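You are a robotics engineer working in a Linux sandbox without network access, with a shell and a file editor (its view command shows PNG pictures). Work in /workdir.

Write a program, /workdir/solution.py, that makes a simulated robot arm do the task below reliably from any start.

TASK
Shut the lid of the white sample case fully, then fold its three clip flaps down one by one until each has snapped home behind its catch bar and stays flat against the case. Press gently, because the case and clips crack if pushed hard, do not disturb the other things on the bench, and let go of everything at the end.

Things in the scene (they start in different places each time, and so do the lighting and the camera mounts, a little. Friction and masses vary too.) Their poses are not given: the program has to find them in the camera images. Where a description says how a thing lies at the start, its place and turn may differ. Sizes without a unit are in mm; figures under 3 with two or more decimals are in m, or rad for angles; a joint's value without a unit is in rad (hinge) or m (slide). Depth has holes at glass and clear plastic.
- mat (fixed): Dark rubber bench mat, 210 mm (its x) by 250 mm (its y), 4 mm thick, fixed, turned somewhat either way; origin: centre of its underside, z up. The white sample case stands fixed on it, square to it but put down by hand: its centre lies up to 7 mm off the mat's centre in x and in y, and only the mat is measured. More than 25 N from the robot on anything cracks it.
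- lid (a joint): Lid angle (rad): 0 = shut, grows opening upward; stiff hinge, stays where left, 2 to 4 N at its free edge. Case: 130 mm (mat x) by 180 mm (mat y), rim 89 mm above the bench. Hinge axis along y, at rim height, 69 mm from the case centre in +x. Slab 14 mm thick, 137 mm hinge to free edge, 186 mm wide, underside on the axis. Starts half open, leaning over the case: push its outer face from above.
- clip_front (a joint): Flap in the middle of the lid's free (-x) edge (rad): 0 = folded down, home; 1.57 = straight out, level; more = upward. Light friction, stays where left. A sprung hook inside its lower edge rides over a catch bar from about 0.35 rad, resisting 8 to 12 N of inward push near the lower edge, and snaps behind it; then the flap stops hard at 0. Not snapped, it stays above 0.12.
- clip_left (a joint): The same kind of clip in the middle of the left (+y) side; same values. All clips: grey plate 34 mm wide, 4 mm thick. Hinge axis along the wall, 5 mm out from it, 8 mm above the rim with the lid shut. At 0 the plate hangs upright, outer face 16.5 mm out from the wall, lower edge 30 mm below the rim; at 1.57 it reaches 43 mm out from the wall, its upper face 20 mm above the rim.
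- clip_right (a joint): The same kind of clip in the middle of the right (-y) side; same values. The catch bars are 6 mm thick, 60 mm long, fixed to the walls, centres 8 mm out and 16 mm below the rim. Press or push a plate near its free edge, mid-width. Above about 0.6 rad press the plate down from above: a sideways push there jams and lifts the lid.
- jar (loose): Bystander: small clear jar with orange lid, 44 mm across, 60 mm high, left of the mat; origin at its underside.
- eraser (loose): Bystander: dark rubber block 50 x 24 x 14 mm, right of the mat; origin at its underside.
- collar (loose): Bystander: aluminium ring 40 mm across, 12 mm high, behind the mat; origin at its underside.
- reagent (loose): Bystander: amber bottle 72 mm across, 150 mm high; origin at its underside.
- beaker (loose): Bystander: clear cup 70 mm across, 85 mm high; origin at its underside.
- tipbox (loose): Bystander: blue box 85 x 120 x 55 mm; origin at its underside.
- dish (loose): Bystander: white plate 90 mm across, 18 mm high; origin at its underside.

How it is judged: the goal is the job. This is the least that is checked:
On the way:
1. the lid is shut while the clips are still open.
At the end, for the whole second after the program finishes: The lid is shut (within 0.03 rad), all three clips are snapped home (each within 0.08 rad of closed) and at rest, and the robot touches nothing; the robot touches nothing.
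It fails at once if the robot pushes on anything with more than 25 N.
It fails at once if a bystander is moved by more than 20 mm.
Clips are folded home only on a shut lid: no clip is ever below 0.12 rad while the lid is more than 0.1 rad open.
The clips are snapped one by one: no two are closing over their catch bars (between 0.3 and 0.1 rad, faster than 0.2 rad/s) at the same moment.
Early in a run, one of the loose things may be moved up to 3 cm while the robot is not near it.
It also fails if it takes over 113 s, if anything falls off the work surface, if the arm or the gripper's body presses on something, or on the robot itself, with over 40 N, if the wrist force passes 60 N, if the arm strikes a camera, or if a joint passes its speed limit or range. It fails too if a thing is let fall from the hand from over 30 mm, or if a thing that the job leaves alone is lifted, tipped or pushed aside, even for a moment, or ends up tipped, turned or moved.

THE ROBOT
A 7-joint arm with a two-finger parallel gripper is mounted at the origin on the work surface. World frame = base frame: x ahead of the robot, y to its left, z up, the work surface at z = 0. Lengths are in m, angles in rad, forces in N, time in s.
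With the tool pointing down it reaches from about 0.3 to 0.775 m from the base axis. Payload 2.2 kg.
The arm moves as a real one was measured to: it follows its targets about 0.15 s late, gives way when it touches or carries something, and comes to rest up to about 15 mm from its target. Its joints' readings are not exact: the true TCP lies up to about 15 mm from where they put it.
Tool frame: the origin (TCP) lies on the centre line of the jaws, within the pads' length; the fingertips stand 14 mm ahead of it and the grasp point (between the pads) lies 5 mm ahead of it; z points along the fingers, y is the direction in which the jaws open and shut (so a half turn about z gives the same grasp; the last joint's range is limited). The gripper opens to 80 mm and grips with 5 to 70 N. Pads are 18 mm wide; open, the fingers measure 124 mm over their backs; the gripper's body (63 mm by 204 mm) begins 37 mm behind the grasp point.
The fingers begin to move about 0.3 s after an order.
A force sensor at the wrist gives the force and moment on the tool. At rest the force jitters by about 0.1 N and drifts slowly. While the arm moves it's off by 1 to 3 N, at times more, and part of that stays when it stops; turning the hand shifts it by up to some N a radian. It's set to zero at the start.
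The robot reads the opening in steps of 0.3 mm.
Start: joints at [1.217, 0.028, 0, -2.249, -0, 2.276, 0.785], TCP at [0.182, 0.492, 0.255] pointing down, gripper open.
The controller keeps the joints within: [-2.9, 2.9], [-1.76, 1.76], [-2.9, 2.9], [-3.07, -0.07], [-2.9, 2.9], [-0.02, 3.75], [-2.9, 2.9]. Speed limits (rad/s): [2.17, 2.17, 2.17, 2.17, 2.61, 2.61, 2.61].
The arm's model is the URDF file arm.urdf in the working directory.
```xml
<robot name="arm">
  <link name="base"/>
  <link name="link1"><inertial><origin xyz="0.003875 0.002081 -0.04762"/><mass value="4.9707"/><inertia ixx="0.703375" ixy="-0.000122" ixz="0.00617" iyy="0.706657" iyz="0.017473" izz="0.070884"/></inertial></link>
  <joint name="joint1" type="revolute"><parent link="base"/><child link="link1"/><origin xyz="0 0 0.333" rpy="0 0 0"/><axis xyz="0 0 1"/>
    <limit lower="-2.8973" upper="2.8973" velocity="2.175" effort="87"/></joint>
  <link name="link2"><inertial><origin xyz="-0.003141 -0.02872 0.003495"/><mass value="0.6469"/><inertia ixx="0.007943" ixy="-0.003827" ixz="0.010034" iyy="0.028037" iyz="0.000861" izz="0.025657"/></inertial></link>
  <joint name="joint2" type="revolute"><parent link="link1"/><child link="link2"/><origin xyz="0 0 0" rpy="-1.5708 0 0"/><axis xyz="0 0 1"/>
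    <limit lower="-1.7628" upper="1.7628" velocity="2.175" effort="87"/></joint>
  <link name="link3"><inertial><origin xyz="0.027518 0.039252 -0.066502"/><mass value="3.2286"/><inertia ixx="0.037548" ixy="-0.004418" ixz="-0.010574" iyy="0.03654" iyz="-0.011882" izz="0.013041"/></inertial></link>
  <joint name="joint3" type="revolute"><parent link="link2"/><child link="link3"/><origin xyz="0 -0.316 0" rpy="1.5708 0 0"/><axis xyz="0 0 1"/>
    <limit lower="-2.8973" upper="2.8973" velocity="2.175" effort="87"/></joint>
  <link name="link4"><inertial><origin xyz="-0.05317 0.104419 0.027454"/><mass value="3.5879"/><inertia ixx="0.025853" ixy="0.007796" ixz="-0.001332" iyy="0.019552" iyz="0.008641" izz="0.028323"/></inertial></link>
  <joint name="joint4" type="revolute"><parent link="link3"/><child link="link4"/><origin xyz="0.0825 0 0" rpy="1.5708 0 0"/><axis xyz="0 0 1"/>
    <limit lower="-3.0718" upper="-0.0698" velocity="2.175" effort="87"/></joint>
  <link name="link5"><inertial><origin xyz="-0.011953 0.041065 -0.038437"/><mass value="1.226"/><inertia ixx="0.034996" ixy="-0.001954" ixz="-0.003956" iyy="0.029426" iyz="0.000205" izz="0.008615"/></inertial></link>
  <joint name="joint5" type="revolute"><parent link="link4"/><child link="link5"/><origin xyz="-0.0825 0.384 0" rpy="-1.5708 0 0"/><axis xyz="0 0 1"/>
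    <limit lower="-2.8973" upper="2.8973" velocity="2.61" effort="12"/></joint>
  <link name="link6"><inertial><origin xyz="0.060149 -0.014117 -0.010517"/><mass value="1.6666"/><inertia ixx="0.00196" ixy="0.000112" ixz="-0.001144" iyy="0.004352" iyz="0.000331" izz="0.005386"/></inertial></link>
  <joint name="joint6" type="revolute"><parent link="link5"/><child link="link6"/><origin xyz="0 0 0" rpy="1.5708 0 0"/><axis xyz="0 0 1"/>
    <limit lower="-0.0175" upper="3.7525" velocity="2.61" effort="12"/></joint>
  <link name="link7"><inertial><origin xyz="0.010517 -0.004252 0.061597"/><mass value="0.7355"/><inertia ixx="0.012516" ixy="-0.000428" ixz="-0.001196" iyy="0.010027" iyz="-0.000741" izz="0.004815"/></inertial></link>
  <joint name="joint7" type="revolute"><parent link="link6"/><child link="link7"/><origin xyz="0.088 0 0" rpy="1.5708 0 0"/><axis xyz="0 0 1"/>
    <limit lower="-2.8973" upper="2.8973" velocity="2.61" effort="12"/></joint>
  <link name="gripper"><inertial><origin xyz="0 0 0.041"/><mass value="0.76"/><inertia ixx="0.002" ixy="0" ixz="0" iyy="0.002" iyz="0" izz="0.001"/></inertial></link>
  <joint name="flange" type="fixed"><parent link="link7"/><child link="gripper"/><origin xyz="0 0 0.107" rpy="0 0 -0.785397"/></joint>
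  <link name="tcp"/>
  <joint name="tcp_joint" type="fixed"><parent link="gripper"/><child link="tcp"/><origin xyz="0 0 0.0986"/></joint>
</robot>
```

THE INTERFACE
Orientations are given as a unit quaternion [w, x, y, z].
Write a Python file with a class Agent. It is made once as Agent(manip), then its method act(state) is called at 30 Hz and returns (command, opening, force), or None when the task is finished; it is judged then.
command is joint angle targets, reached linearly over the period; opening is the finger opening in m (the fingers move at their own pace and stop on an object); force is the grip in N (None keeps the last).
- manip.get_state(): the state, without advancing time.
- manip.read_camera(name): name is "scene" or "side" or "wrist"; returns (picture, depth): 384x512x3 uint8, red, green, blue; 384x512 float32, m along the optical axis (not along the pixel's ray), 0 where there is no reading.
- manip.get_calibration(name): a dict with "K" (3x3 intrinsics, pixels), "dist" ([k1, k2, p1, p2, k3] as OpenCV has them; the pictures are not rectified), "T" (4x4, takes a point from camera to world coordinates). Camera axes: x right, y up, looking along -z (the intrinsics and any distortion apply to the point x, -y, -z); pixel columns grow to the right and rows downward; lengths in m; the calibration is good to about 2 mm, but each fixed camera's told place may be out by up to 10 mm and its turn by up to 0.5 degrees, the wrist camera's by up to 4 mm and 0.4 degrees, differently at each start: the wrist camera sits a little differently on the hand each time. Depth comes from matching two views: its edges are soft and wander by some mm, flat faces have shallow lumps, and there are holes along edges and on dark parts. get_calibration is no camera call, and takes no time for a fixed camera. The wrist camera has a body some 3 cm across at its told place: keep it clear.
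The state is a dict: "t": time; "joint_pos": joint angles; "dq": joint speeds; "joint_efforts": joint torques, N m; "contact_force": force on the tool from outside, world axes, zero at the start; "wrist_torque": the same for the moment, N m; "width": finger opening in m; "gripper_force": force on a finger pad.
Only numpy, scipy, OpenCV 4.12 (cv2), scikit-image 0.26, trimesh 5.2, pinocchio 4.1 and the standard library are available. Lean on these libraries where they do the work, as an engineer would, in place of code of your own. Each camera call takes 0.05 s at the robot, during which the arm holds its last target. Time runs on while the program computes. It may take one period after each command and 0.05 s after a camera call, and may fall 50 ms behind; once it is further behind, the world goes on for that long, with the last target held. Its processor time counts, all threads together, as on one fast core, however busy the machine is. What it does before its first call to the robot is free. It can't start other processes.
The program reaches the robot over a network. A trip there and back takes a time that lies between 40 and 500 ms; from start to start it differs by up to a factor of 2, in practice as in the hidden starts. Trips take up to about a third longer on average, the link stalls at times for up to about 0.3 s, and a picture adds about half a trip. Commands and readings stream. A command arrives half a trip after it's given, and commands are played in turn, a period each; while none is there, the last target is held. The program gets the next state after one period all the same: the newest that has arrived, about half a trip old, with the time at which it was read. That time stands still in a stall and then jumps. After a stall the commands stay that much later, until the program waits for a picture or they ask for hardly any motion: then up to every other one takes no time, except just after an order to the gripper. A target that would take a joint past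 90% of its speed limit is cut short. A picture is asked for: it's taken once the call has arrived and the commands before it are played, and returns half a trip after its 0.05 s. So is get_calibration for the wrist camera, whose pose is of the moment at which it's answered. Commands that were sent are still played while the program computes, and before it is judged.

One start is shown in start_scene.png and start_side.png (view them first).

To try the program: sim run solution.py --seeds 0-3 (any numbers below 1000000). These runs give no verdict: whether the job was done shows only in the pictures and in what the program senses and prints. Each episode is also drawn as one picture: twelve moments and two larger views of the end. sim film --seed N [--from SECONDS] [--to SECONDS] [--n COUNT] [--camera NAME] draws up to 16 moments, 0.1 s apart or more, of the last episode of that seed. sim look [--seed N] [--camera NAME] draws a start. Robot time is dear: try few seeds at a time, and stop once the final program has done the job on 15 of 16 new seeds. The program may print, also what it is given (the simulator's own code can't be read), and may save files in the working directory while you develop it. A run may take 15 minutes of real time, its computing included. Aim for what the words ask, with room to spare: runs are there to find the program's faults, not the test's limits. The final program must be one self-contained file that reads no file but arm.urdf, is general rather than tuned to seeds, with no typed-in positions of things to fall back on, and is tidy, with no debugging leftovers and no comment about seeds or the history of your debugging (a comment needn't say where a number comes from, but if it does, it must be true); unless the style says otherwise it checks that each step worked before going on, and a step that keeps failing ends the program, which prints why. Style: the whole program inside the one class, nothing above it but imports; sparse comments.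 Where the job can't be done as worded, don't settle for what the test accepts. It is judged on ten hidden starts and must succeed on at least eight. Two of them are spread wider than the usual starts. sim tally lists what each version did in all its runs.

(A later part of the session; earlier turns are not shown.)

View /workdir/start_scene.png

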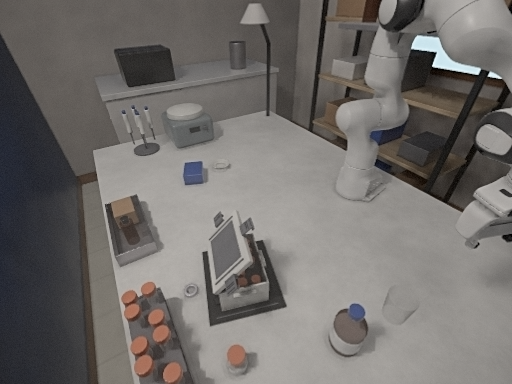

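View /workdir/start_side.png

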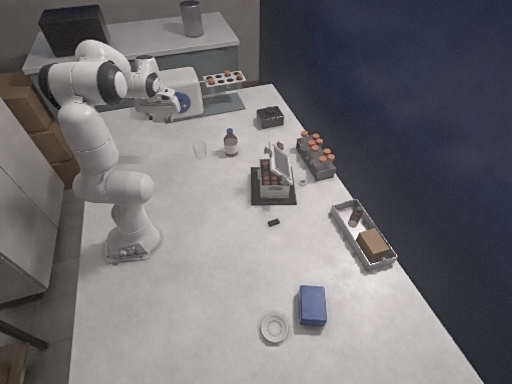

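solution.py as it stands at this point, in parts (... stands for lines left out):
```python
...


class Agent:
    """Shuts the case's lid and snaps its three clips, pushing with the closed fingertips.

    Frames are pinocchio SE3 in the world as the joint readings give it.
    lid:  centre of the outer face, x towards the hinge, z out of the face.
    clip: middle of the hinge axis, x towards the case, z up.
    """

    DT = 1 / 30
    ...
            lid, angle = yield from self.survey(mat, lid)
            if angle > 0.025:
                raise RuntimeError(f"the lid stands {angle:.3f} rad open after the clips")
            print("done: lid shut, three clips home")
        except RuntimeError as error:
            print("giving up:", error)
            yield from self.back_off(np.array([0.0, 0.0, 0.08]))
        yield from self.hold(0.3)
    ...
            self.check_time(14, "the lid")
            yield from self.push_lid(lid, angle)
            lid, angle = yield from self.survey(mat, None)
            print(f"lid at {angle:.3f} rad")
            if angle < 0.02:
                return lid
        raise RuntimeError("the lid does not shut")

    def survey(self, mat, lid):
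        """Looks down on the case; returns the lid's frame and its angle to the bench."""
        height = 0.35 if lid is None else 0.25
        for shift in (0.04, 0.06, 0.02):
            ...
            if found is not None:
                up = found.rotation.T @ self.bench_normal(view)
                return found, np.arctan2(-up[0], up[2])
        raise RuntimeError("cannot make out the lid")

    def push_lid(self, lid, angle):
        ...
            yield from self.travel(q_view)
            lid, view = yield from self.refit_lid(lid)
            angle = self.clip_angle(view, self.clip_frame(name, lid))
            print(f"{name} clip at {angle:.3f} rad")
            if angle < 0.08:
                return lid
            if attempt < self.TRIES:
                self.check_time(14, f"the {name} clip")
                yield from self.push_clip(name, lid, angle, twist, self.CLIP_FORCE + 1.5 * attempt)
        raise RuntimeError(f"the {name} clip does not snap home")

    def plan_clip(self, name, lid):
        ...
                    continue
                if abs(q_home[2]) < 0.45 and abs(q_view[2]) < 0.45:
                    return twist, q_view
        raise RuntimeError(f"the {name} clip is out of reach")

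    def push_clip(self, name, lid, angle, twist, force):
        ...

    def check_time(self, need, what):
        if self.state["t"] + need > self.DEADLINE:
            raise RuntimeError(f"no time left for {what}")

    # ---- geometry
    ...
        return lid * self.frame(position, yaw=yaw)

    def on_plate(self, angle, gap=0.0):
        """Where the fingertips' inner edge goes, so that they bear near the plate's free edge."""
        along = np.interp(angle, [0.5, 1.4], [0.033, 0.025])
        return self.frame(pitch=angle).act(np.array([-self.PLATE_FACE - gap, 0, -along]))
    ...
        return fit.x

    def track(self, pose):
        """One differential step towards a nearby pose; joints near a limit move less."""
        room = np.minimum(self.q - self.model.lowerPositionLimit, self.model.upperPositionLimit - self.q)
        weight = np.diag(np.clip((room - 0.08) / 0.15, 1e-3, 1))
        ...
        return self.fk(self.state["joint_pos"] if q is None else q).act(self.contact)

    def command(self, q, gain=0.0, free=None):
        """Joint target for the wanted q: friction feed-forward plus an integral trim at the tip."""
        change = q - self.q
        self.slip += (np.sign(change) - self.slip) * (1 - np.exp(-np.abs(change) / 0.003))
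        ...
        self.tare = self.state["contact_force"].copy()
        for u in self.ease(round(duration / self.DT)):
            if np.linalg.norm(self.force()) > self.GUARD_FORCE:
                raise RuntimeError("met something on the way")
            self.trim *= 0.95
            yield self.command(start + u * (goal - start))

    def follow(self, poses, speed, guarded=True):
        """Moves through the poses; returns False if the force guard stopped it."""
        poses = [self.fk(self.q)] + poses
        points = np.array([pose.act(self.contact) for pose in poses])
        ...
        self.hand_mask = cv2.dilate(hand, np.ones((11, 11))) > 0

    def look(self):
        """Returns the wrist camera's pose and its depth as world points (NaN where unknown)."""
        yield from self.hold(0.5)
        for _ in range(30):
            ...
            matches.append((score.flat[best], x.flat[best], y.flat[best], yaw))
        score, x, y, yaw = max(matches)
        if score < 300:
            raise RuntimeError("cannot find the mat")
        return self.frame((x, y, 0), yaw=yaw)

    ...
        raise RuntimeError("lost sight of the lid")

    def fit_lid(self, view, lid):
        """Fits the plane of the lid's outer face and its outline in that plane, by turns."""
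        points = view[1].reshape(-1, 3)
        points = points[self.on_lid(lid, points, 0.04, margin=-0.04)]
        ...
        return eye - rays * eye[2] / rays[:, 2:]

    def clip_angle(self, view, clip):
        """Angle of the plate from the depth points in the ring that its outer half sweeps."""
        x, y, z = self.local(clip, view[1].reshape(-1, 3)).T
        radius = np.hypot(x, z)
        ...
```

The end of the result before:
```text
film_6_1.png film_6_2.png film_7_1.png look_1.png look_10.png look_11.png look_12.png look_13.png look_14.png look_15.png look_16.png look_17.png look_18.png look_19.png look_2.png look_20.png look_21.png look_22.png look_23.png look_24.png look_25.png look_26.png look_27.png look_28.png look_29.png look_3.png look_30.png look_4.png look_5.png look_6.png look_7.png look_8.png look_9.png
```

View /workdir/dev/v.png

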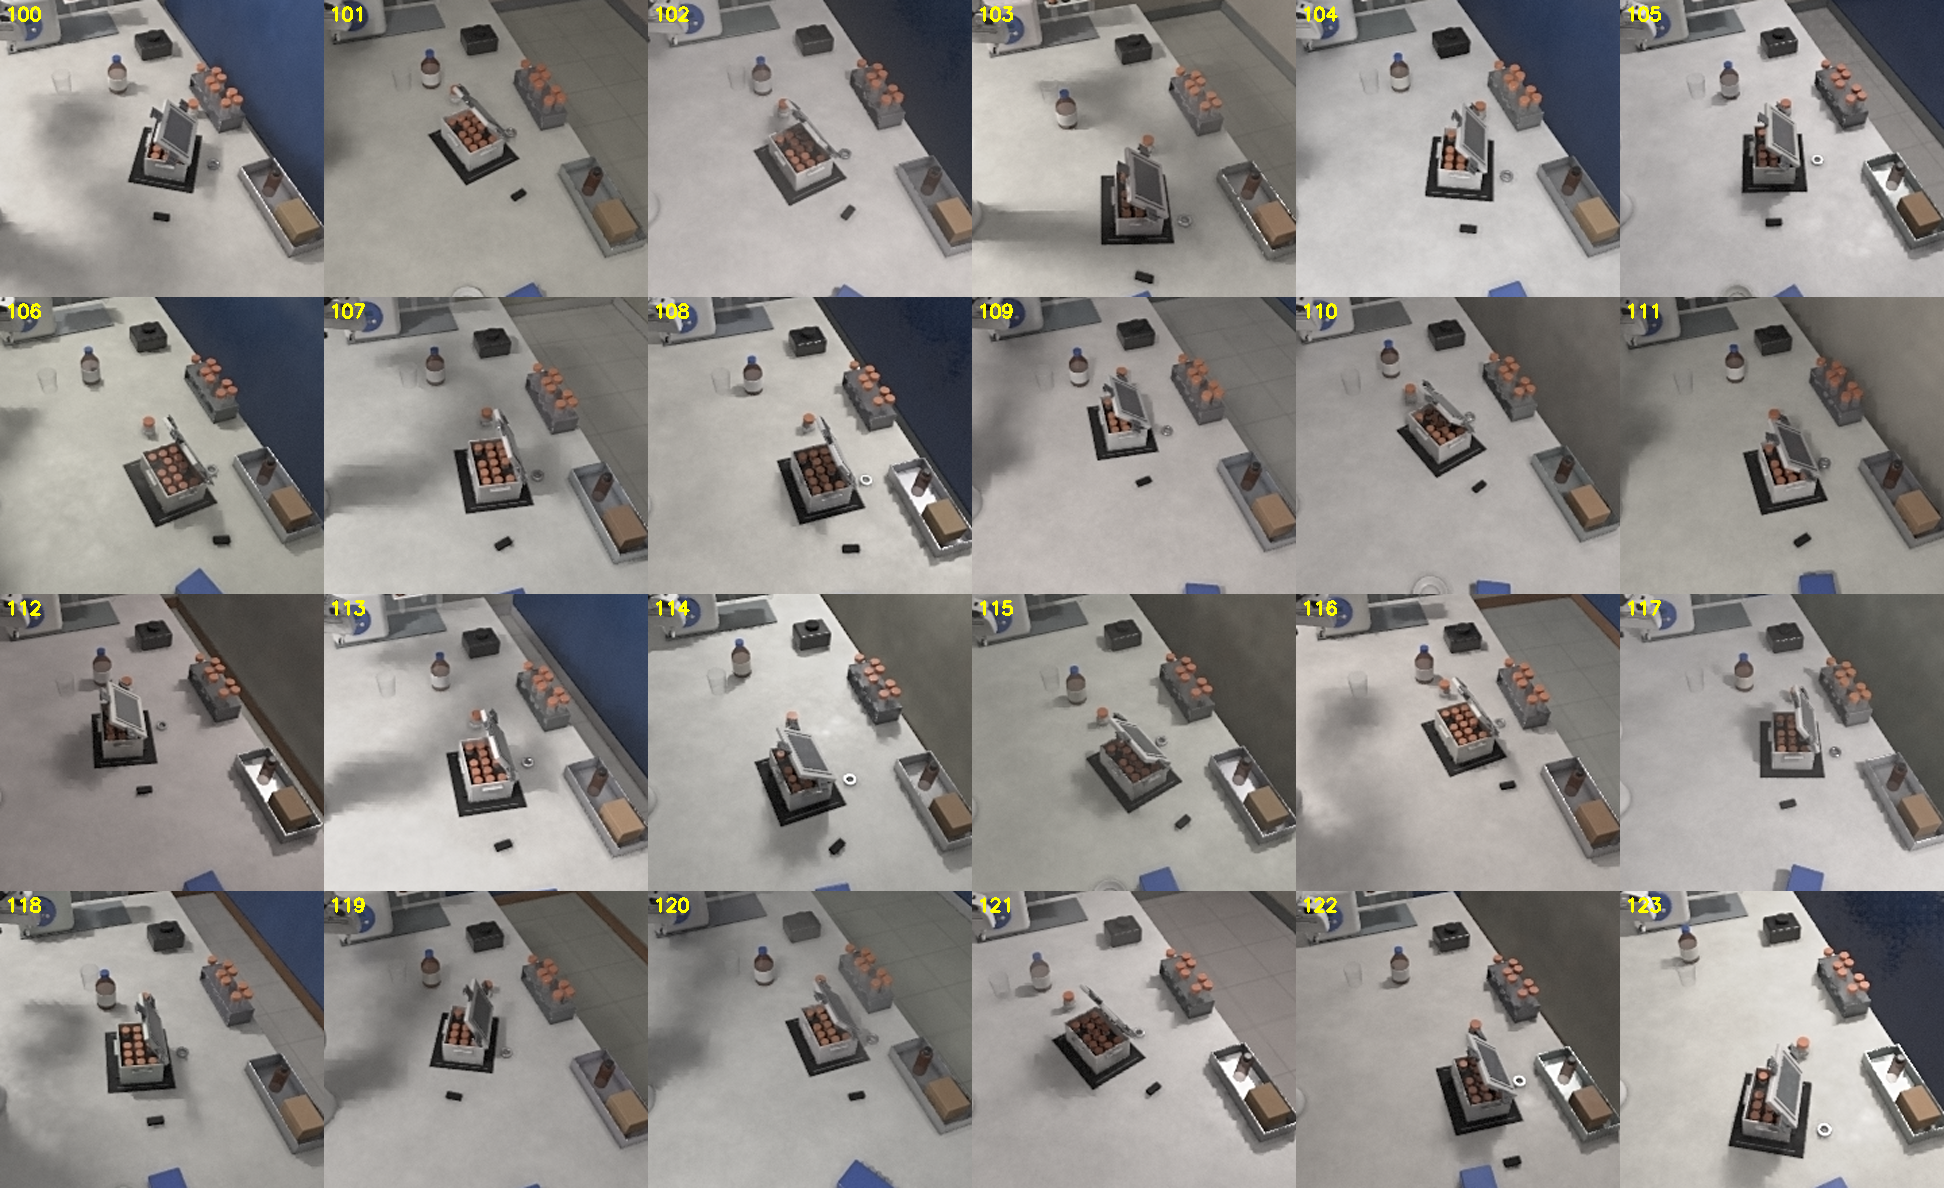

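```bash
cd /workdir; cat > solution.py <<'E'
from collections import deque

import cv2
import numpy as np
import pinocchio as pin
from scipy.optimize import least_squares


class Agent:
    """Shuts the case's lid and snaps its three clips, pushing with the closed fingertips.

    Frames are pinocchio SE3, in the world as the joint readings give it:
    lid:  centre of the outer face, x towards the hinge, z out of the face;
    clip: middle of the hinge axis, x towards the case, z up.
    """

    DT = 1 / 30
    TIME_LIMIT = 113.0
    TRIES = 3

    MAT_HALF = (0.105, 0.125)
    LID_HALF = np.array([0.0685, 0.093])
    LID_THICK = 0.014
    HINGE = (0.069, 0.0, 0.089)
    CLIPS = {"right": (np.pi / 2, (0.0005, -0.095, -0.006)),  # yaw and place in the lid's frame
             "front": (0.0, (-0.0705, 0.0, -0.006)),
             "left": (-np.pi / 2, (0.0005, 0.095, -0.006))}
    PLATE_FACE = 0.0115  # from a clip's hinge axis to its outer face
    LID_SHUT = 0.02
    CLIP_HOME = 0.07

    TIP = np.array([0.0088, 0.013, 0.014])  # corner of the closed fingertips, tool frame
    PAD_TOP = -0.004
    CLIP_TILT = 0.28  # keeps the gripper's body off the lid
    SEAT_FORCE = 8.0
    SNAP_FORCE = 15.0
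    GUARD_FORCE = 12.0

    # Approximate compliance and friction of the arm, used as feed-forward only.
    JOINT_STIFFNESS = np.array([40.0, 30, 50, 25, 35, 25, 10])
    TOOL_STIFFNESS = np.array([750.0, 750, 750, 15, 15, 15])
    FRICTION = np.array([0.7, 1.0, 0.8, 0.9, 0.7, 0.8, 0.4])
    POSTURE = np.array([0.0, 0.2, 0.0, -2.2, 0.0, 2.4, 0.785])
    DOWN = np.diag([1.0, -1.0, -1.0])

    def __init__(self, manip):
        self.manip = manip
        self.model = pin.buildModelFromUrdf("arm.urdf")
        self.data = self.model.createData()
        self.tcp = self.model.getFrameId("tcp")
        self.lower, self.upper = self.model.lowerPositionLimit, self.model.upperPositionLimit
        self.slip = np.zeros(7)
        self.trim = np.zeros(3)
        self.tare = np.zeros(3)
        self.contact = self.TIP * [0, 0, 1]  # the point of the fingertips that is steered
        self.hand_mask = None
        self.steps = self.run()

    def act(self, state):
        self.state = state
        command = next(self.steps, None)
        return None if command is None else (command, 0.0, 40.0)

    # ---- task

    def run(self):
        self.q = self.state["joint_pos"].copy()
        self.sent = deque([self.q], maxlen=60)
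        yield self.q
        try:
            self.prepare_wrist_camera()
            mat = self.find_mat()
            lid = yield from self.shut_lid(mat)
            for name in self.CLIPS:
                lid = yield from self.close_clip(name, lid)
            _, angle = yield from self.survey(mat)
            if angle > self.LID_SHUT:
                raise RuntimeError("the lid has come open again")
            print("done: lid shut, three clips home")
        except RuntimeError as error:
            print("giving up:", error)
            yield from self.back_off(np.array([0.0, 0.0, 0.05]))
        yield from self.hold(0.3)

    def shut_lid(self, mat):
        lid, angle = yield from self.survey(mat)
        for attempt in range(self.TRIES):
            self.check_time("the lid")
            yield from self.push_lid(lid, angle, self.SEAT_FORCE + 3 * attempt)
            lid, angle = yield from self.survey(mat)
            if angle < self.LID_SHUT:
                return lid
        raise RuntimeError("the lid does not shut")

    def survey(self, mat):
        """Looks down on the case; returns the lid's frame and its angle to the bench."""
        for shift in (0.04, 0.06, 0.01):
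            goal = self.solve(mat * pin.SE3(self.DOWN, np.array([shift, 0, 0.35])))
            if goal is None:
                continue
            yield from self.travel(goal)
            view = yield from self.look()
            lid = self.fit_lid(view, self.guess_lid(view, mat))
            if lid is not None:
                up = lid.rotation.T @ self.bench_normal(view)
                angle = np.arctan2(-up[0], up[2])
                print(f"lid at {angle:.3f} rad")
                return lid, angle
        raise RuntimeError("cannot make out the lid")

    def push_lid(self, lid, angle, force):
        hinge = lid * self.frame((self.LID_HALF[0], 0, -self.LID_THICK), pitch=-angle)
        up = hinge.rotation[:, 2]
        self.contact = self.TIP * [-1, 0, 1]

        def pose(at, lean, gap=0.0, lift=0.0):
            point = (hinge * self.frame(pitch=at)).act(np.array([-0.11, 0, self.LID_THICK + gap]))
            return self.tool_pose((hinge * self.frame(pitch=lean * at)).rotation, point + lift * up)

        for lean in (0.5, 0.4, 0.3, 0.2, 0.1, 0.0):
            above = self.solve(pose(angle, lean, 0.035, 0.07 * np.sin(angle)))
            if above is not None and above[3] < -0.9:  # elbow well short of straight
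                break
        else:
            raise RuntimeError("the lid is out of reach")
        yield from self.travel(above)
        yield from self.settle()
        arc = [pose(at, lean) for at in np.linspace(angle, min(angle, 0.08), 20)]
        if ((yield from self.follow([pose(angle, lean, 0.03), pose(angle, lean, 0.012)], 0.06))
                and (yield from self.follow(arc, 0.035))):
            yield from self.press(-up, lambda: force)
        yield from self.back_off(0.04 * up)

    def close_clip(self, name, lid):
        twist, viewpoint = self.plan_clip(name, lid)
        for attempt in range(self.TRIES + 1):
            yield from self.travel(viewpoint)
            lid, angle = yield from self.inspect_clip(name, lid)
            print(f"{name} clip at {angle:.3f} rad")
            if angle < self.CLIP_HOME:
                return lid
            if attempt < self.TRIES:
                self.check_time(f"the {name} clip")
                yield from self.push_clip(name, lid, angle, twist, attempt)
        raise RuntimeError(f"the {name} clip does not snap home")

    def plan_clip(self, name, lid):
        """Finds the least twist of the hand away from square that keeps the joints in range."""
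        clip = self.clip_frame(name, lid)
        for twist in sorted(0.15 * np.arange(-6, 7), key=abs):
            self.contact = self.TIP * [1, np.sign(twist), 1]
            home = self.solve(self.clip_pose(clip, twist, self.on_plate(0.0)))
            if home is None or abs(home[2]) > 0.8:
                continue
            for out, height in ((0.085, 0.085), (0.07, 0.11)):
                viewpoint = self.solve(self.clip_pose(clip, twist, (-out, 0, height)), home)
                if viewpoint is not None and np.abs(viewpoint - home).max() < 0.8:
                    return twist, viewpoint
        raise RuntimeError(f"the {name} clip is out of reach")

    def inspect_clip(self, name, lid):
        for _ in range(self.TRIES):
            view = yield from self.look()
            found = self.fit_lid(view, lid)
            angle = None if found is None else self.clip_angle(view, self.clip_frame(name, found))
            if angle is not None:
                return found, angle
        raise RuntimeError(f"cannot make out the {name} clip")

    def push_clip(self, name, lid, angle, twist, attempt):
        clip = self.clip_frame(name, lid)

        def through(points, speed):
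            return self.follow([self.clip_pose(clip, twist, point) for point in points], speed)

        def force():
            snapped = clip.actInv(self.tip())[0] > -self.PLATE_FACE - 0.003
            return self.SEAT_FORCE if snapped and attempt == 0 else self.SNAP_FORCE + attempt

        first = max(angle, 0.6)
        start = self.on_plate(first, 0.022)
        if (yield from through([(start[0], 0, 0.065), start], 0.06)):
            close_up = self.fit_lid((yield from self.look()), lid)
            if close_up is not None:
                clip = self.clip_frame(name, close_up)
            yield from self.settle()
            if (yield from through(map(self.on_plate, np.linspace(first, 0.45, 20)), 0.022)):
                inward = clip.rotation @ (self.on_plate(0.0) - self.on_plate(0.45))
                yield from self.press(inward / np.linalg.norm(inward), force)
        yield from self.back_off(clip.rotation @ [-0.02, 0, 0.008])
        yield from through([(-0.035, 0, 0.07)], 0.08)

    def check_time(self, what):
        if self.state["t"] > self.TIME_LIMIT - 22:
            raise RuntimeError(f"no time left for {what}")

    # ---- geometry

    @staticmethod
    def frame(position=(0, 0, 0), pitch=0.0, yaw=0.0):
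        return pin.SE3(pin.rpy.rpyToMatrix(0.0, pitch, yaw), np.array(position, float))

    @staticmethod
    def local(frame, points):
        return (points - frame.translation) @ frame.rotation

    def clip_frame(self, name, lid):
        yaw, position = self.CLIPS[name]
        return lid * self.frame(position, yaw=yaw)

    def on_plate(self, angle, gap=0.0):
        """Where the fingertips' inner edge goes, so that they bear near the plate's free edge."""
        along = np.interp(angle, [0.5, 1.4], [0.033, 0.025])
        return self.frame(pitch=angle).act(np.array([-self.PLATE_FACE - gap, 0, -along]))

    def tool_pose(self, upright, point):
        rotation = upright @ self.DOWN
        return pin.SE3(rotation, point - rotation @ self.contact)

    def clip_pose(self, clip, twist, point):
        hand = clip * self.frame(pitch=-self.CLIP_TILT) * self.frame(yaw=twist)
        return self.tool_pose(hand.rotation, clip.act(np.array(point, float)))

    def fk(self, q):
        pin.framesForwardKinematics(self.model, self.data, q)
        return self.data.oMf[self.tcp].copy()

    def jacobian(self, q):
        return pin.computeFrameJacobian(self.model, self.data, q, self.tcp, pin.LOCAL_WORLD_ALIGNED)

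    def pose_error(self, pose, q):
        now = self.fk(q)
        return np.r_[pose.translation - now.translation, pin.log3(pose.rotation @ now.rotation.T)]

    def solve(self, pose, near=None):
        """Joint angles for the pose, close to `near` or to an upright elbow; None if out of reach."""
        if near is None:
            bearing = np.arctan2(pose.translation[1], pose.translation[0])
            heading = np.arctan2(pose.rotation[1, 0], pose.rotation[0, 0])
            near = self.POSTURE + [bearing, 0, 0, 0, 0, 0, bearing - heading]
        bounds = (self.lower + 0.15, self.upper - 0.15)
        pull = np.array([0.01, 0.01, 0.1, 0.01, 0.05, 0.01, 0.01])
        fit = least_squares(lambda q: np.r_[self.pose_error(pose, q) * np.repeat([100, 30], 3), (q - near) * pull],
                            np.clip(near, *bounds), bounds=bounds, max_nfev=60, ftol=1e-4)
        return fit.x if np.abs(fit.fun[:6]).max() < 0.1 else None

    def track(self, pose):
        """One differential step towards a nearby pose; joints near a limit move less."""
        room = np.minimum(self.q - self.lower, self.upper - self.q)
        weight = np.diag(np.clip((room - 0.08) / 0.15, 1e-3, 1))
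        jac = self.jacobian(self.q)
        step = weight @ jac.T @ np.linalg.solve(jac @ weight @ jac.T + 1e-4 * np.eye(6),
                                                self.pose_error(pose, self.q))
        return self.q + step / max(1.0, np.abs(step).max() / 0.04)

    # ---- motion

    def force(self):
        return self.state["contact_force"] - self.tare

    def tip(self, q=None):
        return self.fk(self.state["joint_pos"] if q is None else q).act(self.contact)

    def command(self, q, gain=0.0, pressing=None):
        """Joint target for the wanted q: friction feed-forward plus an integral trim at the tip."""
        change = q - self.q
        self.slip += (np.sign(change) - self.slip) * (1 - np.exp(-np.abs(change) / 0.003))
        self.q = q
        self.sent.append(q)
        error = self.tip(self.sent[max(0, len(self.sent) - 1 - self.lag)]) - self.tip()
        if pressing is not None:
            error -= pressing * (pressing @ error)
        self.trim = np.clip(self.trim + gain * self.DT * error, -0.01, 0.01)
        jac = self.jacobian(q)
        stiffness = np.diag(self.JOINT_STIFFNESS) + jac.T @ (self.TOOL_STIFFNESS[:, None] * jac)
        torque = self.FRICTION * self.slip + jac[:3].T @ (self.TOOL_STIFFNESS[:3] * self.trim)
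        return np.clip(q + np.linalg.solve(stiffness, torque), self.lower + 0.04, self.upper - 0.04)

    def hold(self, duration, gain=0.0):
        for _ in range(round(duration / self.DT)):
            yield self.command(self.q, gain)

    def settle(self):
        yield from self.hold(0.8, 1.0)
        self.tare = self.state["contact_force"].copy()

    def ease(self, duration):
        u = np.linspace(0, 1, round(duration / self.DT) + 1)[1:]
        return u * u * (3 - 2 * u)

    def travel(self, goal):
        """A free move in joint space, above the things on the bench."""
        start = self.q
        span = np.linalg.norm(self.tip(goal) - self.tip(start))
        self.tare = self.state["contact_force"].copy()
        for u in self.ease(0.4 + max(np.abs(goal - start).max() / 0.9, span / 0.22)):
            if np.linalg.norm(self.force()) > self.GUARD_FORCE:
                raise RuntimeError("met something on the way")
            self.tare += 0.03 * self.force()  # the sensor's zero shifts as the hand turns
            self.trim *= 0.95
            yield self.command(start + u * (goal - start))

    def follow(self, poses, speed, guarded=True):
        """Moves through the poses; returns False if the force guard stopped it."""
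        poses = [self.fk(self.q)] + poses
        points = np.array([pose.act(self.contact) for pose in poses])
        length = np.r_[0, np.cumsum(np.linalg.norm(np.diff(points, axis=0), axis=1) + 1e-6)]
        for u in self.ease(0.3 + length[-1] / speed):
            if guarded and np.linalg.norm(self.force()) > self.GUARD_FORCE:
                print("stopped by an unexpected force")
                return False
            at = np.interp(u * length[-1], length, np.arange(len(poses)))
            i = min(int(at), len(poses) - 2)
            pose = pin.SE3.Interpolate(poses[i], poses[i + 1], at - i)
            yield self.command(self.track(pose), 0.8 if guarded else 0.0)
        return True

    def press(self, direction, wanted):
        """Advances ever more slowly until the tip stands still under the force wanted()."""
        pose = self.fk(self.q)
        start = self.tip(self.q)
        recent = deque(maxlen=10)
        for _ in range(round(7 / self.DT)):
            target, force = wanted(), self.force()
            push = max(-force @ direction, np.linalg.norm(force) - 2.0)
            recent.append((push, (self.tip() - start) @ direction))
            pushes, places = np.array(recent).T
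            seated = len(recent) == recent.maxlen and pushes.min() > target - 1.5 and np.ptp(places) < 0.0006
            if seated or places[-1] > 0.03:
                return
            speed = np.clip(0.0012 * (target - push), -0.02, 0.011)
            pose.translation = pose.translation + direction * speed * self.DT
            yield self.command(self.track(pose), 0.6, direction)

    def back_off(self, offset):
        pose = self.fk(self.q)
        pose.translation = pose.translation + offset + self.tip() - self.tip(self.q)
        yield from self.follow([pose], 0.05, guarded=False)
        yield from self.hold(0.3)

    # ---- vision

    @staticmethod
    def pixel_rays(calibration):
        pixels = np.dstack(np.meshgrid(np.arange(512.0), np.arange(384.0))).reshape(-1, 1, 2)
        xy = cv2.undistortPoints(pixels, calibration["K"], calibration["dist"]).reshape(384, 512, 2)
        return np.dstack([xy[..., 0], -xy[..., 1], -np.ones((384, 512))])

    def prepare_wrist_camera(self):
        """Gets the camera's mount; the time the call takes gives the link's delay."""
        before = self.manip.get_state()["t"]
        calibration = self.manip.get_calibration("wrist")
        state = self.manip.get_state()
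        self.lag = round((np.clip(state["t"] - before, 0.2, 0.5) + 0.17) / self.DT)
        self.mount = self.fk(state["joint_pos"]).inverse() * pin.SE3(calibration["T"])
        self.rays = self.pixel_rays(calibration)

    def calibrate_on_fingers(self, depth):
        """Masks the hand, and shifts the camera's mount so that the fingertips are seen where they are."""
        points = (self.rays * depth[..., None]) @ self.mount.rotation.T + self.mount.translation
        hand = (depth > 0) & (points[..., 2] < 0.025)
        solid = cv2.morphologyEx(hand.astype(np.uint8), cv2.MORPH_OPEN, np.ones((3, 3)))
        self.hand_mask = cv2.dilate(solid, np.ones((11, 11))) > 0
        x, y, z = points[hand].T
        side = (np.abs(y) < 0.02) & (z > 0.001) & (z < 0.008) & (np.abs(x - self.TIP[0]) < 0.007)
        if side.sum() < 100:
            print("fingertips not seen: using the camera's mount as told")
            return
        face = np.median(x[side])
        middle = np.percentile(y[side & (np.abs(x - face) < 0.001)], [3, 97]).mean()
        top = (np.abs(y - middle) < 0.005) & (np.abs(face - x - 0.009) < 0.005) & (np.abs(z) < 0.015)
        level = np.median(z[top]) if top.sum() > 30 else self.PAD_TOP
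        shift = np.array([self.TIP[0] - face, -middle, self.PAD_TOP - level])
        self.mount.translation = self.mount.translation + np.clip(shift, -0.006, 0.006)

    def look(self):
        """Returns the wrist camera's pose and its depth as world points (NaN where unknown)."""
        yield from self.hold(0.5)
        for _ in range(30):
            if np.abs(self.state["dq"]).max() < 0.015:
                break
            yield self.command(self.q)
        _, depth = self.manip.read_camera("wrist")
        self.state = self.manip.get_state()
        if self.hand_mask is None:
            self.calibrate_on_fingers(depth)
        camera = self.fk(self.state["joint_pos"]) * self.mount
        depth = np.where((depth > 0) & ~self.hand_mask, depth, np.nan)
        return camera, (self.rays * depth[..., None]) @ camera.rotation.T + camera.translation

    def bench_darkness(self, name, places):
        """For places on the bench: 1 where the fixed camera sees dark, -1 light, 0 nothing."""
        picture, depth = self.manip.read_camera(name)
        calibration = self.manip.get_calibration(name)
        camera = pin.SE3(calibration["T"])
        height = depth * (self.pixel_rays(calibration) @ camera.rotation[2]) + camera.translation[2]
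        grey = np.where((depth == 0) | (np.abs(height) < 0.035), picture.max(axis=2), -1.0)
        seen = self.local(camera, places) * [1, -1, -1]
        uv = seen[..., :2] / seen[..., 2:] * np.diag(calibration["K"])[:2] + calibration["K"][:2, 2]
        grey = cv2.remap(grey, uv.astype(np.float32), None, cv2.INTER_NEAREST, borderValue=-1)
        return np.where(grey < 0.45 * np.median(grey[grey >= 0]), 1.0, -1.0) * (grey >= 0)

    def find_mat(self):
        """Matches the dark rectangle in a plan of the bench within the arm's reach."""
        cell = 0.005
        x, y = np.meshgrid(np.arange(0.15, 0.95, cell), np.arange(-0.55, 0.55, cell))
        places = np.dstack([x, y, np.zeros_like(x)])
        dark = self.bench_darkness("scene", places) + self.bench_darkness("side", places)
        u, v = np.meshgrid(*[np.arange(-36, 37) * cell] * 2)
        matches = []
        for yaw in np.radians(np.arange(-69, 70, 3)):
            outside = np.maximum(np.abs(u * np.cos(yaw) + v * np.sin(yaw)) - self.MAT_HALF[0],
                                 np.abs(v * np.cos(yaw) - u * np.sin(yaw)) - self.MAT_HALF[1])
            kernel = np.select([outside < -0.03, outside < 0, outside < 0.015], [0.3, 1.0, -0.5])
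            score = cv2.filter2D(dark, -1, kernel, borderType=cv2.BORDER_CONSTANT)
            best = score.argmax()
            matches.append((score.flat[best], x.flat[best], y.flat[best], yaw))
        score, x, y, yaw = max(matches)
        if score < 300:
            raise RuntimeError("cannot find the mat")
        return self.frame((x, y, 0), yaw=yaw)

    @staticmethod
    def fit_plane(points, bands):
        keep = points
        for band in bands:
            centre = keep.mean(axis=0)
            normal = np.linalg.eigh(np.cov(keep.T))[1][:, 0]
            distance = np.abs((points - centre) @ normal)
            keep = points[distance < max(band, np.median(distance))]
        return centre, normal * np.sign(normal[2])

    def bench_normal(self, view):
        points = view[1][::4, ::4].reshape(-1, 3)
        return self.fit_plane(points[np.abs(points[:, 2]) < 0.035], (0.01, 0.005, 0.003, 0.002, 0.002))[1]

    def on_lid(self, lid, points, band, margin=0.012):
        return np.all(np.abs(self.local(lid, points)) < np.r_[self.LID_HALF - margin, band], axis=-1)

    def guess_lid(self, view, mat):
        face = self.frame((-self.LID_HALF[0], 0, self.LID_THICK))
        guesses = [mat * self.frame(self.HINGE, pitch=a) * face for a in np.arange(0, 1.6, 0.05)]
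        return max(guesses, key=lambda lid: self.on_lid(lid, view[1][::4, ::4], 0.012).sum())

    def fit_lid(self, view, lid):
        """Fits the plane of the lid's outer face and its outline in that plane, by turns."""
        points = view[1].reshape(-1, 3)
        points = points[self.on_lid(lid, points, 0.04, margin=-0.04)]
        for rough in (True, False, False):
            if rough:
                face = points[self.on_lid(lid, points, 0.025)][::4]
            else:  # only the bare border, as the label stands proud of the slab
                face = points[self.on_lid(lid, points, 0.006, 0.004) & ~self.on_lid(lid, points, 0.006)]
            if len(face) < 200:
                return None
            centre, normal = self.fit_plane(face, (0.006, 0.003, 0.002, 0.0015))
            turn = pin.Quaternion.FromTwoVectors(lid.rotation[:, 2], normal).matrix()
            lid = pin.SE3(turn @ lid.rotation, lid.translation + normal * ((centre - lid.translation) @ normal))
            outline = self.lid_outline(view, lid, 0.005 if rough else 0.003)
            if len(outline) < 60:
                return None
            move, support = self.fit_outline(outline, 0.005 if rough else 0.002)
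            lid = lid * move
        return lid if support.min() > 20 and support.sum() > 0.6 * len(outline) else None

    def lid_outline(self, view, lid, band):
        """Edge points of the face in the lid's frame, but not by the clips or where the view is cut off."""
        camera, points = view
        face = self.on_lid(lid, points, band, margin=-0.04) | self.on_lid(lid, points, 0.006)
        face = cv2.morphologyEx(face.astype(np.uint8), cv2.MORPH_CLOSE, np.ones((3, 3)))
        contours = cv2.findContours(face, cv2.RETR_EXTERNAL, cv2.CHAIN_APPROX_NONE)[0]
        u, v = max(contours, key=len)[:, 0].T
        hidden = np.pad(self.hand_mask[1:-1, 1:-1], 1, constant_values=True).astype(np.uint8)
        seen = cv2.dilate(hidden, np.ones((7, 7)))[v, u] == 0
        eye = lid.actInv(camera.translation)
        rays = self.rays[v[seen], u[seen]] @ (lid.rotation.T @ camera.rotation).T
        outline = eye - rays * eye[2] / rays[:, 2:]
        return outline[np.abs(outline[:, :2]).min(axis=1) > 0.026]

    def fit_outline(self, outline, scale):
        """Shift and turn of the lid's rectangle, and how many points bear it out in x and in y.

        Depth shows the face a little small, so the size may give where opposite edges are both seen.
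        """
        def move(p):
            return self.frame((p[0], p[1], 0), yaw=p[2])

        def beyond(p):
            return np.abs(self.local(move(p), outline)[:, :2]) - self.LID_HALF + p[3:]

        best = least_squares(lambda p: np.r_[beyond(p).max(axis=1), np.tile(p[3:], 3)], np.zeros(5),
                             loss="soft_l1", f_scale=scale / 2, x_scale=[1, 1, 10, 1, 1]).x
        return move(best), (np.abs(beyond(best)) < 0.0025).sum(axis=0) * (np.abs(best[3:]).max() < 0.007)

    def clip_angle(self, view, clip):
        """Angle of the plate from the depth points in the ring that its outer half sweeps."""
        x, y, z = self.local(clip, view[1].reshape(-1, 3)).T
        radius = np.hypot(x, z)
        ring = (np.abs(y) < 0.012) & (radius > 0.02) & (radius < 0.039) & ((x < -0.006) | (z > 0.012))
        if ring.sum() < 15:
            return None
        angles = np.arctan2(-x[ring], -z[ring]) % (2 * np.pi) - np.arcsin(self.PLATE_FACE / radius[ring])
        return np.median(angles)
E
cat > dev/refit.py <<'E'
from an import *
np.set_printoptions(precision=3)
for k in sys.argv[1:]:
  d=load(k);A.rays=d['rays'];A.hand_mask=d['mask']
  fo=A.fit_outline.__func__;last={}
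  def f(o,s): r=fo(A,o,s);last['s']=(r[1],len(o));return r
  A.fit_outline=f
  for pi,cam,g,r in d['fits']:
    _,im,de,st,i,_=d['pics'][pi]
    n=[nm for j,nm in d['ev'] if j<i]
    P=(A.rays*np.where((de>0)&~A.hand_mask,de,np.nan)[...,None])@cam[:3,:3].T+cam[:3,3]
    view=(pin.SE3(cam),P);L=A.fit_lid(view,pin.SE3(g))
    if L is None: print(pi,'FAIL',last);continue
    s=''
    if n and 'survey' not in d['log'][i-1]['ph']:
        c=A.clip_frame(n[-1],L);x,y,z=A.local(c,P.reshape(-1,3)).T;rad=np.hypot(x,z)
        s=(n[-1],A.clip_angle(view,c),int(((abs(y)<.012)&(rad>.02)&(rad<.039)&(x<-.006)).sum()),'wall %.1f'%(1e3*np.median(x[(abs(y)>.035)&(abs(y)<.055)&(z<-.03)&(z>-.07)&(abs(x)<.02)])))
    errs=[]
    rng=np.random.default_rng(0)
    for t in range(4):
        L2=A.fit_lid(view,L*A.frame(rng.uniform(-.012,.012,3),pitch=rng.uniform(-.03,.03),yaw=rng.uniform(-.05,.05)))
        errs.append(np.nan if L2 is None else np.linalg.norm(L2.translation-L.translation)*1e3)
    print(pi,L.translation*1e3,pin.rpy.matrixToRpy(L.rotation),last['s'],s,np.round(errs,1))
  del A.fit_outline
E
python dev/refit.py 79870 2>&1 | grep -v -i warn
cat > dev/sweep.py <<'E'
import sys;sys.path.insert(0,'.')
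import numpy as np,pinocchio as pin,itertools,io,contextlib
from multiprocessing import Pool
from solution import Agent
np.set_printoptions(precision=2,suppress=True,linewidth=200)
BOX=np.array([[x,y,z] for x in(-.032,.032) for y in (-.102,0,.102) for z in(-.032,-.1)])
class K(Agent):
    def prepare_wrist_camera(s): s.lag=1
    def find_mat(s): return s.M
    def lidf(s): return s.M*s.frame(s.HINGE,pitch=s.a)*s.frame((-.0685,0,.014))
    def look(s): yield from s.hold(1.2); return None
    def guess_lid(s,v,m): return None
    def fit_lid(s,v,l): return s.lidf()
    def bench_normal(s,v): return np.array([0,0,1.])
    def clip_angle(s,v,c): return s.ca
    def plan_clip(s,n,l): s.ca=1.7;r=super().plan_clip(n,l);s.tw.append(r[0]);s.q3.append(r[1][2]);return r
    def track(s,p):
        q=super().track(p);s.err=max(s.err,np.linalg.norm(s.pose_error(p,q)[:3]));return q
    def travel(s,g):
        for c in super().travel(g):
            if s.a==0 and s.tw: s.low=min(s.low,s.tip(s.q)[2])
            if s.a>0:
                T=s.fk(s.q);P=np.r_[BOX,[[x,y,.014] for x in(-.009,.009) for y in (-.013,.013)]]@T.rotation.T+T.translation
                L=s.lidf();c_=s.clip_frame('front',L)
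                ob=np.array([c_.act(s.frame(pitch=1.95).act(np.array([-.0115,0,-.038]))),L.act(np.array([-.0685,0,0]))])
                s.clear=min(s.clear,np.linalg.norm(P[-4:,None]-ob,axis=-1).min())
            yield c
    def press(s,d,w):
        p=s.fk(s.q)
        for i in range(100):
            p.translation=p.translation+d*.0002;yield s.command(s.track(p))
        s.a=0;s.ca=0
def one(c):
    x,y,yaw,a=c
    A=K(None);A.M=A.frame((x,y,0),yaw=yaw);A.a=a;A.tw=[];A.q3=[];A.err=0;A.low=1;A.clear=1
    q=np.array([1.217,.028,0,-2.249,0,2.276,.785]);t=0;Q=[]
    b=io.StringIO()
    with contextlib.redirect_stdout(b):
        while 1:
            r=A.act(dict(t=t,joint_pos=q,dq=q*0,contact_force=np.zeros(3)))
            if r is None:break
            q=A.q;Q.append(q);t+=1/30
    Q=np.array(Q)
    return c,b.getvalue().splitlines()[-1],t,np.array(A.tw),np.array(A.q3),A.err*1e3,A.low,A.clear,np.minimum(Q-A.lower,A.upper-Q).min(),np.abs(np.diff(Q,axis=0)).max()*30,Q[:,3].min()
if __name__=='__main__':
    cs=list(itertools.product([.46,.52,.6,.66],[-.22,0,.22],[-.8,-.5,0,.5,.8],[1.35]))
    for r in Pool(4).map(one,cs):
        print(r[0],r[1][:40],'t %.0f'%r[2],'tw',r[3],'q3',r[4],'err %.1f low %.3f clear %.3f lim %.2f v %.2f q4 %.2f'%r[5:])
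E
OMP_NUM_THREADS=1 python dev/sweep.py
```

```text
2 [ 609.036  147.113  148.799] [-0.019  0.597  0.123] (array([ 246,  150]), 384)  [ 0.  0.  0.  0.]
3 [ 592.134  144.257  110.85 ] [-0.016 -0.016  0.135] (array([ 208,  128]), 330)  [ 0.  0.  0.  0.]
4 [ 584.193  143.212  105.13 ] [-0.025 -0.016  0.136] (array([ 200,  134]), 322) ('right', np.float64(1.2751656408433458), 1144, 'wall 6.0') [ 0.  0.  0.  0.]
5 [ 583.737  147.082  106.322] [-0.022 -0.017  0.14 ] (array([ 336,  201]), 519) ('right', np.float64(1.3016564772222807), 2322, 'wall -0.0') [ 0.  0.  0.  0.]
6 [ 584.218  143.229  105.073] [-0.025 -0.015  0.139] (array([ 200,  128]), 319) ('right', np.float64(-0.009926003535373401), 94, 'wall 5.7') [ 0.  0.  0.  0.]
7 [ 585.073  154.833  112.134] [-0.004 -0.017  0.145] (array([ 227,  159]), 379) ('front', np.float64(1.5138749996688166), 1504, 'wall 5.4') [ 0.  0.  0.  0.]
8 [ 586.656  154.313  111.389] [-0.004 -0.018  0.143] (array([ 291,  199]), 473) ('front', np.float64(1.524243299294263), 1851, 'wall -5.0') [ 0.  0.  0.  0.]
9 [ 585.281  154.855  112.202] [-0.004 -0.017  0.146] (array([ 219,  151]), 363) ('front', np.float64(-0.008943392917041992), 117, 'wall 5.2') [ 0.  0.  0.  0.]
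10 [ 590.809  152.039  111.955] [-0.002 -0.025  0.137] (array([ 187,  134]), 310) ('left', np.float64(1.47570354927783), 1357, 'wall 5.4') [ 0.  0.  0.  0.]
11 [ 589.663  150.19   111.311] [-0.003 -0.024  0.139] (array([ 311,  180]), 474) ('left', np.float64(1.4879601504114923), 2105, 'wall -4.5') [ 0.  0.  0.  0.]
12 [ 591.027  152.141  111.927] [-0.001 -0.025  0.139] (array([ 178,  129]), 298) ('left', np.float64(-0.020828775859571103), 110, 'wall 5.5') [ 0.  0.  0.  0.]
13 [ 590.843  146.49   110.372] [-0.013 -0.018  0.136] (array([ 248,  174]), 408)  [ 0.  0.  0.  0.]
(0.46, -0.22, -0.8, 1.35) done: lid shut, three clips home t 82 tw [0. 0. 0.] q3 [ 0.09 -0.7  -1.07] err 0.1 low 0.166 clear 0.034 lim 0.15 v 1.22 q4 -2.92
(0.46, -0.22, -0.5, 1.35) giving up: the front clip is out of reac t 42 tw [0.] q3 [0.07] err 0.0 low 0.167 clear 0.034 lim 0.63 v 1.16 q4 -2.44
(0.46, -0.22, 0, 1.35) done: lid shut, three clips home t 82 tw [0. 0. 0.] q3 [ 0.04  0.23 -0.19] err 0.1 low 0.167 clear 0.034 lim 0.15 v 1.21 q4 -2.92
(0.46, -0.22, 0.5, 1.35) done: lid shut, three clips home t 82 tw [0. 0. 0.] q3 [ 0.02  0.13 -0.17] err 0.1 low 0.167 clear 0.032 lim 0.21 v 1.22 q4 -2.87
(0.46, -0.22, 0.8, 1.35) giving up: the left clip is out of reach t 59 tw [0. 0.] q3 [0.01 0.09] err 0.0 low 0.167 clear 0.028 lim 0.63 v 1.12 q4 -2.44
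(0.46, 0, -0.8, 1.35) done: lid shut, three clips home t 80 tw [0.  0.  0.3] q3 [ 0.14 -0.25 -1.04] err 0.1 low 0.156 clear 0.033 lim 0.15 v 1.22 q4 -2.90
(0.46, 0, -0.5, 1.35) giving up: the front clip is out of reac t 41 tw [0.] q3 [0.1] err 0.0 low 0.167 clear 0.034 lim 0.39 v 1.18 q4 -2.68
(0.46, 0, 0, 1.35) giving up: the front clip is out of reac t 41 tw [0.] q3 [0.06] err 0.0 low 0.167 clear 0.034 lim 0.46 v 1.16 q4 -2.61
(0.46, 0, 0.5, 1.35) giving up: the front clip is out of reac t 41 tw [0.] q3 [0.04] err 0.0 low 0.167 clear 0.034 lim 0.47 v 1.15 q4 -2.60
(0.46, 0, 0.8, 1.35) done: lid shut, three clips home t 81 tw [0. 0. 0.] q3 [ 0.03  0.15 -0.53] err 0.1 low 0.167 clear 0.033 lim 0.17 v 1.23 q4 -2.87
(0.46, 0.22, -0.8, 1.35) giving up: the right clip is out of reac t 21 tw [] q3 [] err 0.0 low 1.000 clear 0.028 lim 0.68 v 0.77 q4 -2.39
(0.46, 0.22, -0.5, 1.35) done: lid shut, three clips home t 79 tw [0.   0.   0.45] q3 [ 0.17 -0.13 -0.9 ] err 0.1 low 0.167 clear 0.032 lim 0.15 v 1.22 q4 -2.87
(0.46, 0.22, 0, 1.35) done: lid shut, three clips home t 80 tw [0.   0.   0.15] q3 [ 0.1  -0.23 -0.87] err 0.1 low 0.167 clear 0.034 lim 0.15 v 1.21 q4 -2.92
(0.46, 0.22, 0.5, 1.35) giving up: the front clip is out of reac t 40 tw [0.] q3 [0.06] err 0.0 low 0.167 clear 0.034 lim 0.63 v 1.15 q4 -2.44
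(0.46, 0.22, 0.8, 1.35) done: lid shut, three clips home t 80 tw [0. 0. 0.] q3 [ 0.04  0.7  -0.48] err 0.1 low 0.167 clear 0.034 lim 0.15 v 1.21 q4 -2.92
(0.52, -0.22, -0.8, 1.35) done: lid shut, three clips home t 81 tw [0. 0. 0.] q3 [ 0.1  -0.38 -1.03] err 0.0 low 0.162 clear 0.034 lim 0.15 v 1.20 q4 -2.78
(0.52, -0.22, -0.5, 1.35) done: lid shut, three clips home t 81 tw [0. 0. 0.] q3 [ 0.07 -0.08 -0.71] err 0.0 low 0.164 clear 0.034 lim 0.15 v 1.17 q4 -2.89
(0.52, -0.22, 0, 1.35) done: lid shut, three clips home t 82 tw [0. 0. 0.] q3 [ 0.04  0.39 -0.09] err 0.0 low 0.167 clear 0.034 lim 0.23 v 1.20 q4 -2.78
(0.52, -0.22, 0.5, 1.35) done: lid shut, three clips home t 82 tw [0. 0. 0.] q3 [ 0.02  0.14 -0.18] err 0.0 low 0.167 clear 0.032 lim 0.39 v 1.21 q4 -2.68
(0.52, -0.22, 0.8, 1.35) done: lid shut, three clips home t 81 tw [0. 0. 0.] q3 [ 0.01  0.1  -0.31] err 0.0 low 0.167 clear 0.029 lim 0.22 v 1.21 q4 -2.85
(0.52, 0, -0.8, 1.35) done: lid shut, three clips home t 80 tw [0.  0.  0.3] q3 [ 0.15 -0.15 -1.01] err 0.0 low 0.159 clear 0.033 lim 0.15 v 1.22 q4 -2.74
(0.52, 0, -0.5, 1.35) done: lid shut, three clips home t 81 tw [0.   0.   0.15] q3 [ 0.11 -0.22 -0.9 ] err 0.1 low 0.165 clear 0.034 lim 0.15 v 1.21 q4 -2.87
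(0.52, 0, 0, 1.35) giving up: the front clip is out of reac t 41 tw [0.] q3 [0.06] err 0.0 low 0.167 clear 0.034 lim 0.66 v 1.16 q4 -2.41
(0.52, 0, 0.5, 1.35) done: lid shut, three clips home t 81 tw [0. 0. 0.] q3 [ 0.04  0.22 -0.13] err 0.1 low 0.167 clear 0.034 lim 0.20 v 1.21 q4 -2.87
(0.52, 0, 0.8, 1.35) done: lid shut, three clips home t 81 tw [0. 0. 0.] q3 [ 0.03  0.15 -0.15] err 0.0 low 0.167 clear 0.033 lim 0.32 v 1.22 q4 -2.74
(0.52, 0.22, -0.8, 1.35) done: lid shut, three clips home t 80 tw [0.   0.   0.75] q3 [ 0.31 -0.1  -0.81] err 0.1 low 0.167 clear 0.029 lim 0.15 v 1.21 q4 -2.85
(0.52, 0.22, -0.5, 1.35) done: lid shut, three clips home t 80 tw [0.   0.   0.45] q3 [ 0.18 -0.14 -0.95] err 0.0 low 0.167 clear 0.032 lim 0.15 v 1.21 q4 -2.68
(0.52, 0.22, 0, 1.35) done: lid shut, three clips home t 80 tw [0. 0. 0.] q3 [ 0.1  -0.39 -1.03] err 0.0 low 0.162 clear 0.034 lim 0.15 v 1.20 q4 -2.78
(0.52, 0.22, 0.5, 1.35) done: lid shut, three clips home t 80 tw [0. 0. 0.] q3 [ 0.06  0.08 -0.48] err 0.0 low 0.167 clear 0.034 lim 0.15 v 1.16 q4 -2.89
(0.52, 0.22, 0.8, 1.35) done: lid shut, three clips home t 80 tw [0. 0. 0.] q3 [ 0.04  0.38 -0.09] err 0.0 low 0.167 clear 0.034 lim 0.23 v 1.20 q4 -2.78
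(0.6, -0.22, -0.8, 1.35) done: lid shut, three clips home t 81 tw [0.   0.   0.15] q3 [ 0.1  -0.19 -0.8 ] err 0.0 low 0.167 clear 0.034 lim 0.15 v 1.20 q4 -2.55
(0.6, -0.22, -0.5, 1.35) done: lid shut, three clips home t 81 tw [0. 0. 0.] q3 [ 0.07 -0.11 -0.56] err 0.0 low 0.167 clear 0.034 lim 0.15 v 1.17 q4 -2.65
(0.6, -0.22, 0, 1.35) done: lid shut, three clips home t 81 tw [0. 0. 0.] q3 [ 0.04  0.19 -0.09] err 0.0 low 0.167 clear 0.034 lim 0.29 v 1.19 q4 -2.59
(0.6, -0.22, 0.5, 1.35) giving up: the right clip is out of reac t 23 tw [] q3 [] err 0.0 low 1.000 clear 0.033 lim 0.82 v 0.78 q4 -2.25
(0.6, -0.22, 0.8, 1.35) giving up: the right clip is out of reac t 23 tw [] q3 [] err 0.0 low 1.000 clear 0.028 lim 0.82 v 0.89 q4 -2.25
(0.6, 0, -0.8, 1.35) done: lid shut, three clips home t 81 tw [0.   0.   0.45] q3 [ 0.15 -0.15 -0.73] err 0.0 low 0.167 clear 0.033 lim 0.15 v 1.20 q4 -2.51
(0.6, 0, -0.5, 1.35) done: lid shut, three clips home t 81 tw [0.   0.   0.15] q3 [ 0.1  -0.24 -0.85] err 0.0 low 0.167 clear 0.034 lim 0.15 v 1.19 q4 -2.64
(0.6, 0, 0, 1.35) done: lid shut, three clips home t 81 tw [0. 0. 0.] q3 [ 0.06 -0.   -0.46] err 0.0 low 0.167 clear 0.034 lim 0.15 v 1.15 q4 -2.79
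(0.6, 0, 0.5, 1.35) done: lid shut, three clips home t 81 tw [0. 0. 0.] q3 [ 0.04  0.24 -0.1 ] err 0.0 low 0.167 clear 0.034 lim 0.36 v 1.19 q4 -2.64
(0.6, 0, 0.8, 1.35) done: lid shut, three clips home t 82 tw [0. 0. 0.] q3 [ 0.03  0.15 -0.15] err 0.1 low 0.167 clear 0.033 lim 0.55 v 1.20 q4 -2.51
(0.6, 0.22, -0.8, 1.35) giving up: the left clip is out of reach t 60 tw [0. 0.] q3 [ 0.23 -0.09] err 0.0 low 0.167 clear 0.028 lim 0.38 v 1.19 q4 -2.62
(0.6, 0.22, -0.5, 1.35) giving up: the left clip is out of reach t 60 tw [0. 0.] q3 [ 0.15 -0.13] err 0.0 low 0.167 clear 0.033 lim 0.64 v 1.19 q4 -2.43
(0.6, 0.22, 0, 1.35) done: lid shut, three clips home t 80 tw [0. 0. 0.] q3 [ 0.09 -0.19 -0.94] err 0.0 low 0.166 clear 0.034 lim 0.15 v 1.19 q4 -2.59
(0.6, 0.22, 0.5, 1.35) done: lid shut, three clips home t 80 tw [0. 0. 0.] q3 [ 0.05  0.11 -0.07] err 0.0 low 0.167 clear 0.034 lim 0.15 v 1.17 q4 -2.65
(0.6, 0.22, 0.8, 1.35) done: lid shut, three clips home t 80 tw [0. 0. 0.] q3 [ 0.04  0.19 -0.09] err 0.0 low 0.167 clear 0.034 lim 0.37 v 1.20 q4 -2.55
(0.66, -0.22, -0.8, 1.35) giving up: the lid is out of reach t 8 tw [] q3 [] err 0.0 low 1.000 clear 0.076 lim 0.82 v 0.52 q4 -2.25
(0.66, -0.22, -0.5, 1.35) giving up: the lid is out of reach t 8 tw [] q3 [] err 0.0 low 1.000 clear 0.075 lim 0.82 v 0.52 q4 -2.25
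(0.66, -0.22, 0, 1.35) giving up: the lid is out of reach t 8 tw [] q3 [] err 0.0 low 1.000 clear 0.074 lim 0.82 v 0.51 q4 -2.25
(0.66, -0.22, 0.5, 1.35) giving up: the right clip is out of reac t 23 tw [] q3 [] err 0.0 low 1.000 clear 0.033 lim 0.82 v 0.58 q4 -2.25
(0.66, -0.22, 0.8, 1.35) giving up: the right clip is out of reac t 23 tw [] q3 [] err 0.0 low 1.000 clear 0.032 lim 0.82 v 0.53 q4 -2.25
(0.66, 0, -0.8, 1.35) giving up: the left clip is out of reach t 61 tw [0. 0.] q3 [ 0.13 -0.13] err 0.0 low 0.167 clear 0.033 lim 0.73 v 1.19 q4 -2.33
(0.66, 0, -0.5, 1.35) giving up: the left clip is out of reach t 60 tw [0. 0.] q3 [ 0.1  -0.16] err 0.0 low 0.167 clear 0.033 lim 0.62 v 1.19 q4 -2.46
(0.66, 0, 0, 1.35) done: lid shut, three clips home t 80 tw [0. 0. 0.] q3 [ 0.06 -0.   -0.27] err 0.0 low 0.167 clear 0.034 lim 0.15 v 1.15 q4 -2.60
(0.66, 0, 0.5, 1.35) done: lid shut, three clips home t 81 tw [0. 0. 0.] q3 [ 0.14  0.16 -0.1 ] err 2.9 low 0.167 clear 0.033 lim 0.40 v 1.20 q4 -2.46
(0.66, 0, 0.8, 1.35) giving up: the right clip is out of reac t 22 tw [] q3 [] err 0.0 low 1.000 clear 0.033 lim 0.82 v 0.68 q4 -2.25
(0.66, 0.22, -0.8, 1.35) giving up: the left clip is out of reach t 60 tw [0. 0.] q3 [ 0.15 -0.09] err 0.0 low 0.167 clear 0.032 lim 0.47 v 1.18 q4 -2.43
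(0.66, 0.22, -0.5, 1.35) giving up: the left clip is out of reach t 60 tw [0. 0.] q3 [ 0.12 -0.11] err 0.0 low 0.167 clear 0.033 lim 0.75 v 1.19 q4 -2.25
(0.66, 0.22, 0, 1.35) giving up: the lid is out of reach t 6 tw [] q3 [] err 0.0 low 1.000 clear 0.076 lim 0.82 v 0.55 q4 -2.25
(0.66, 0.22, 0.5, 1.35) giving up: the lid is out of reach t 6 tw [] q3 [] err 0.0 low 1.000 clear 0.074 lim 0.82 v 0.57 q4 -2.25
(0.66, 0.22, 0.8, 1.35) giving up: the lid is out of reach t 6 tw [] q3 [] err 0.0 low 1.000 clear 0.073 lim 0.82 v 0.56 q4 -2.25
```

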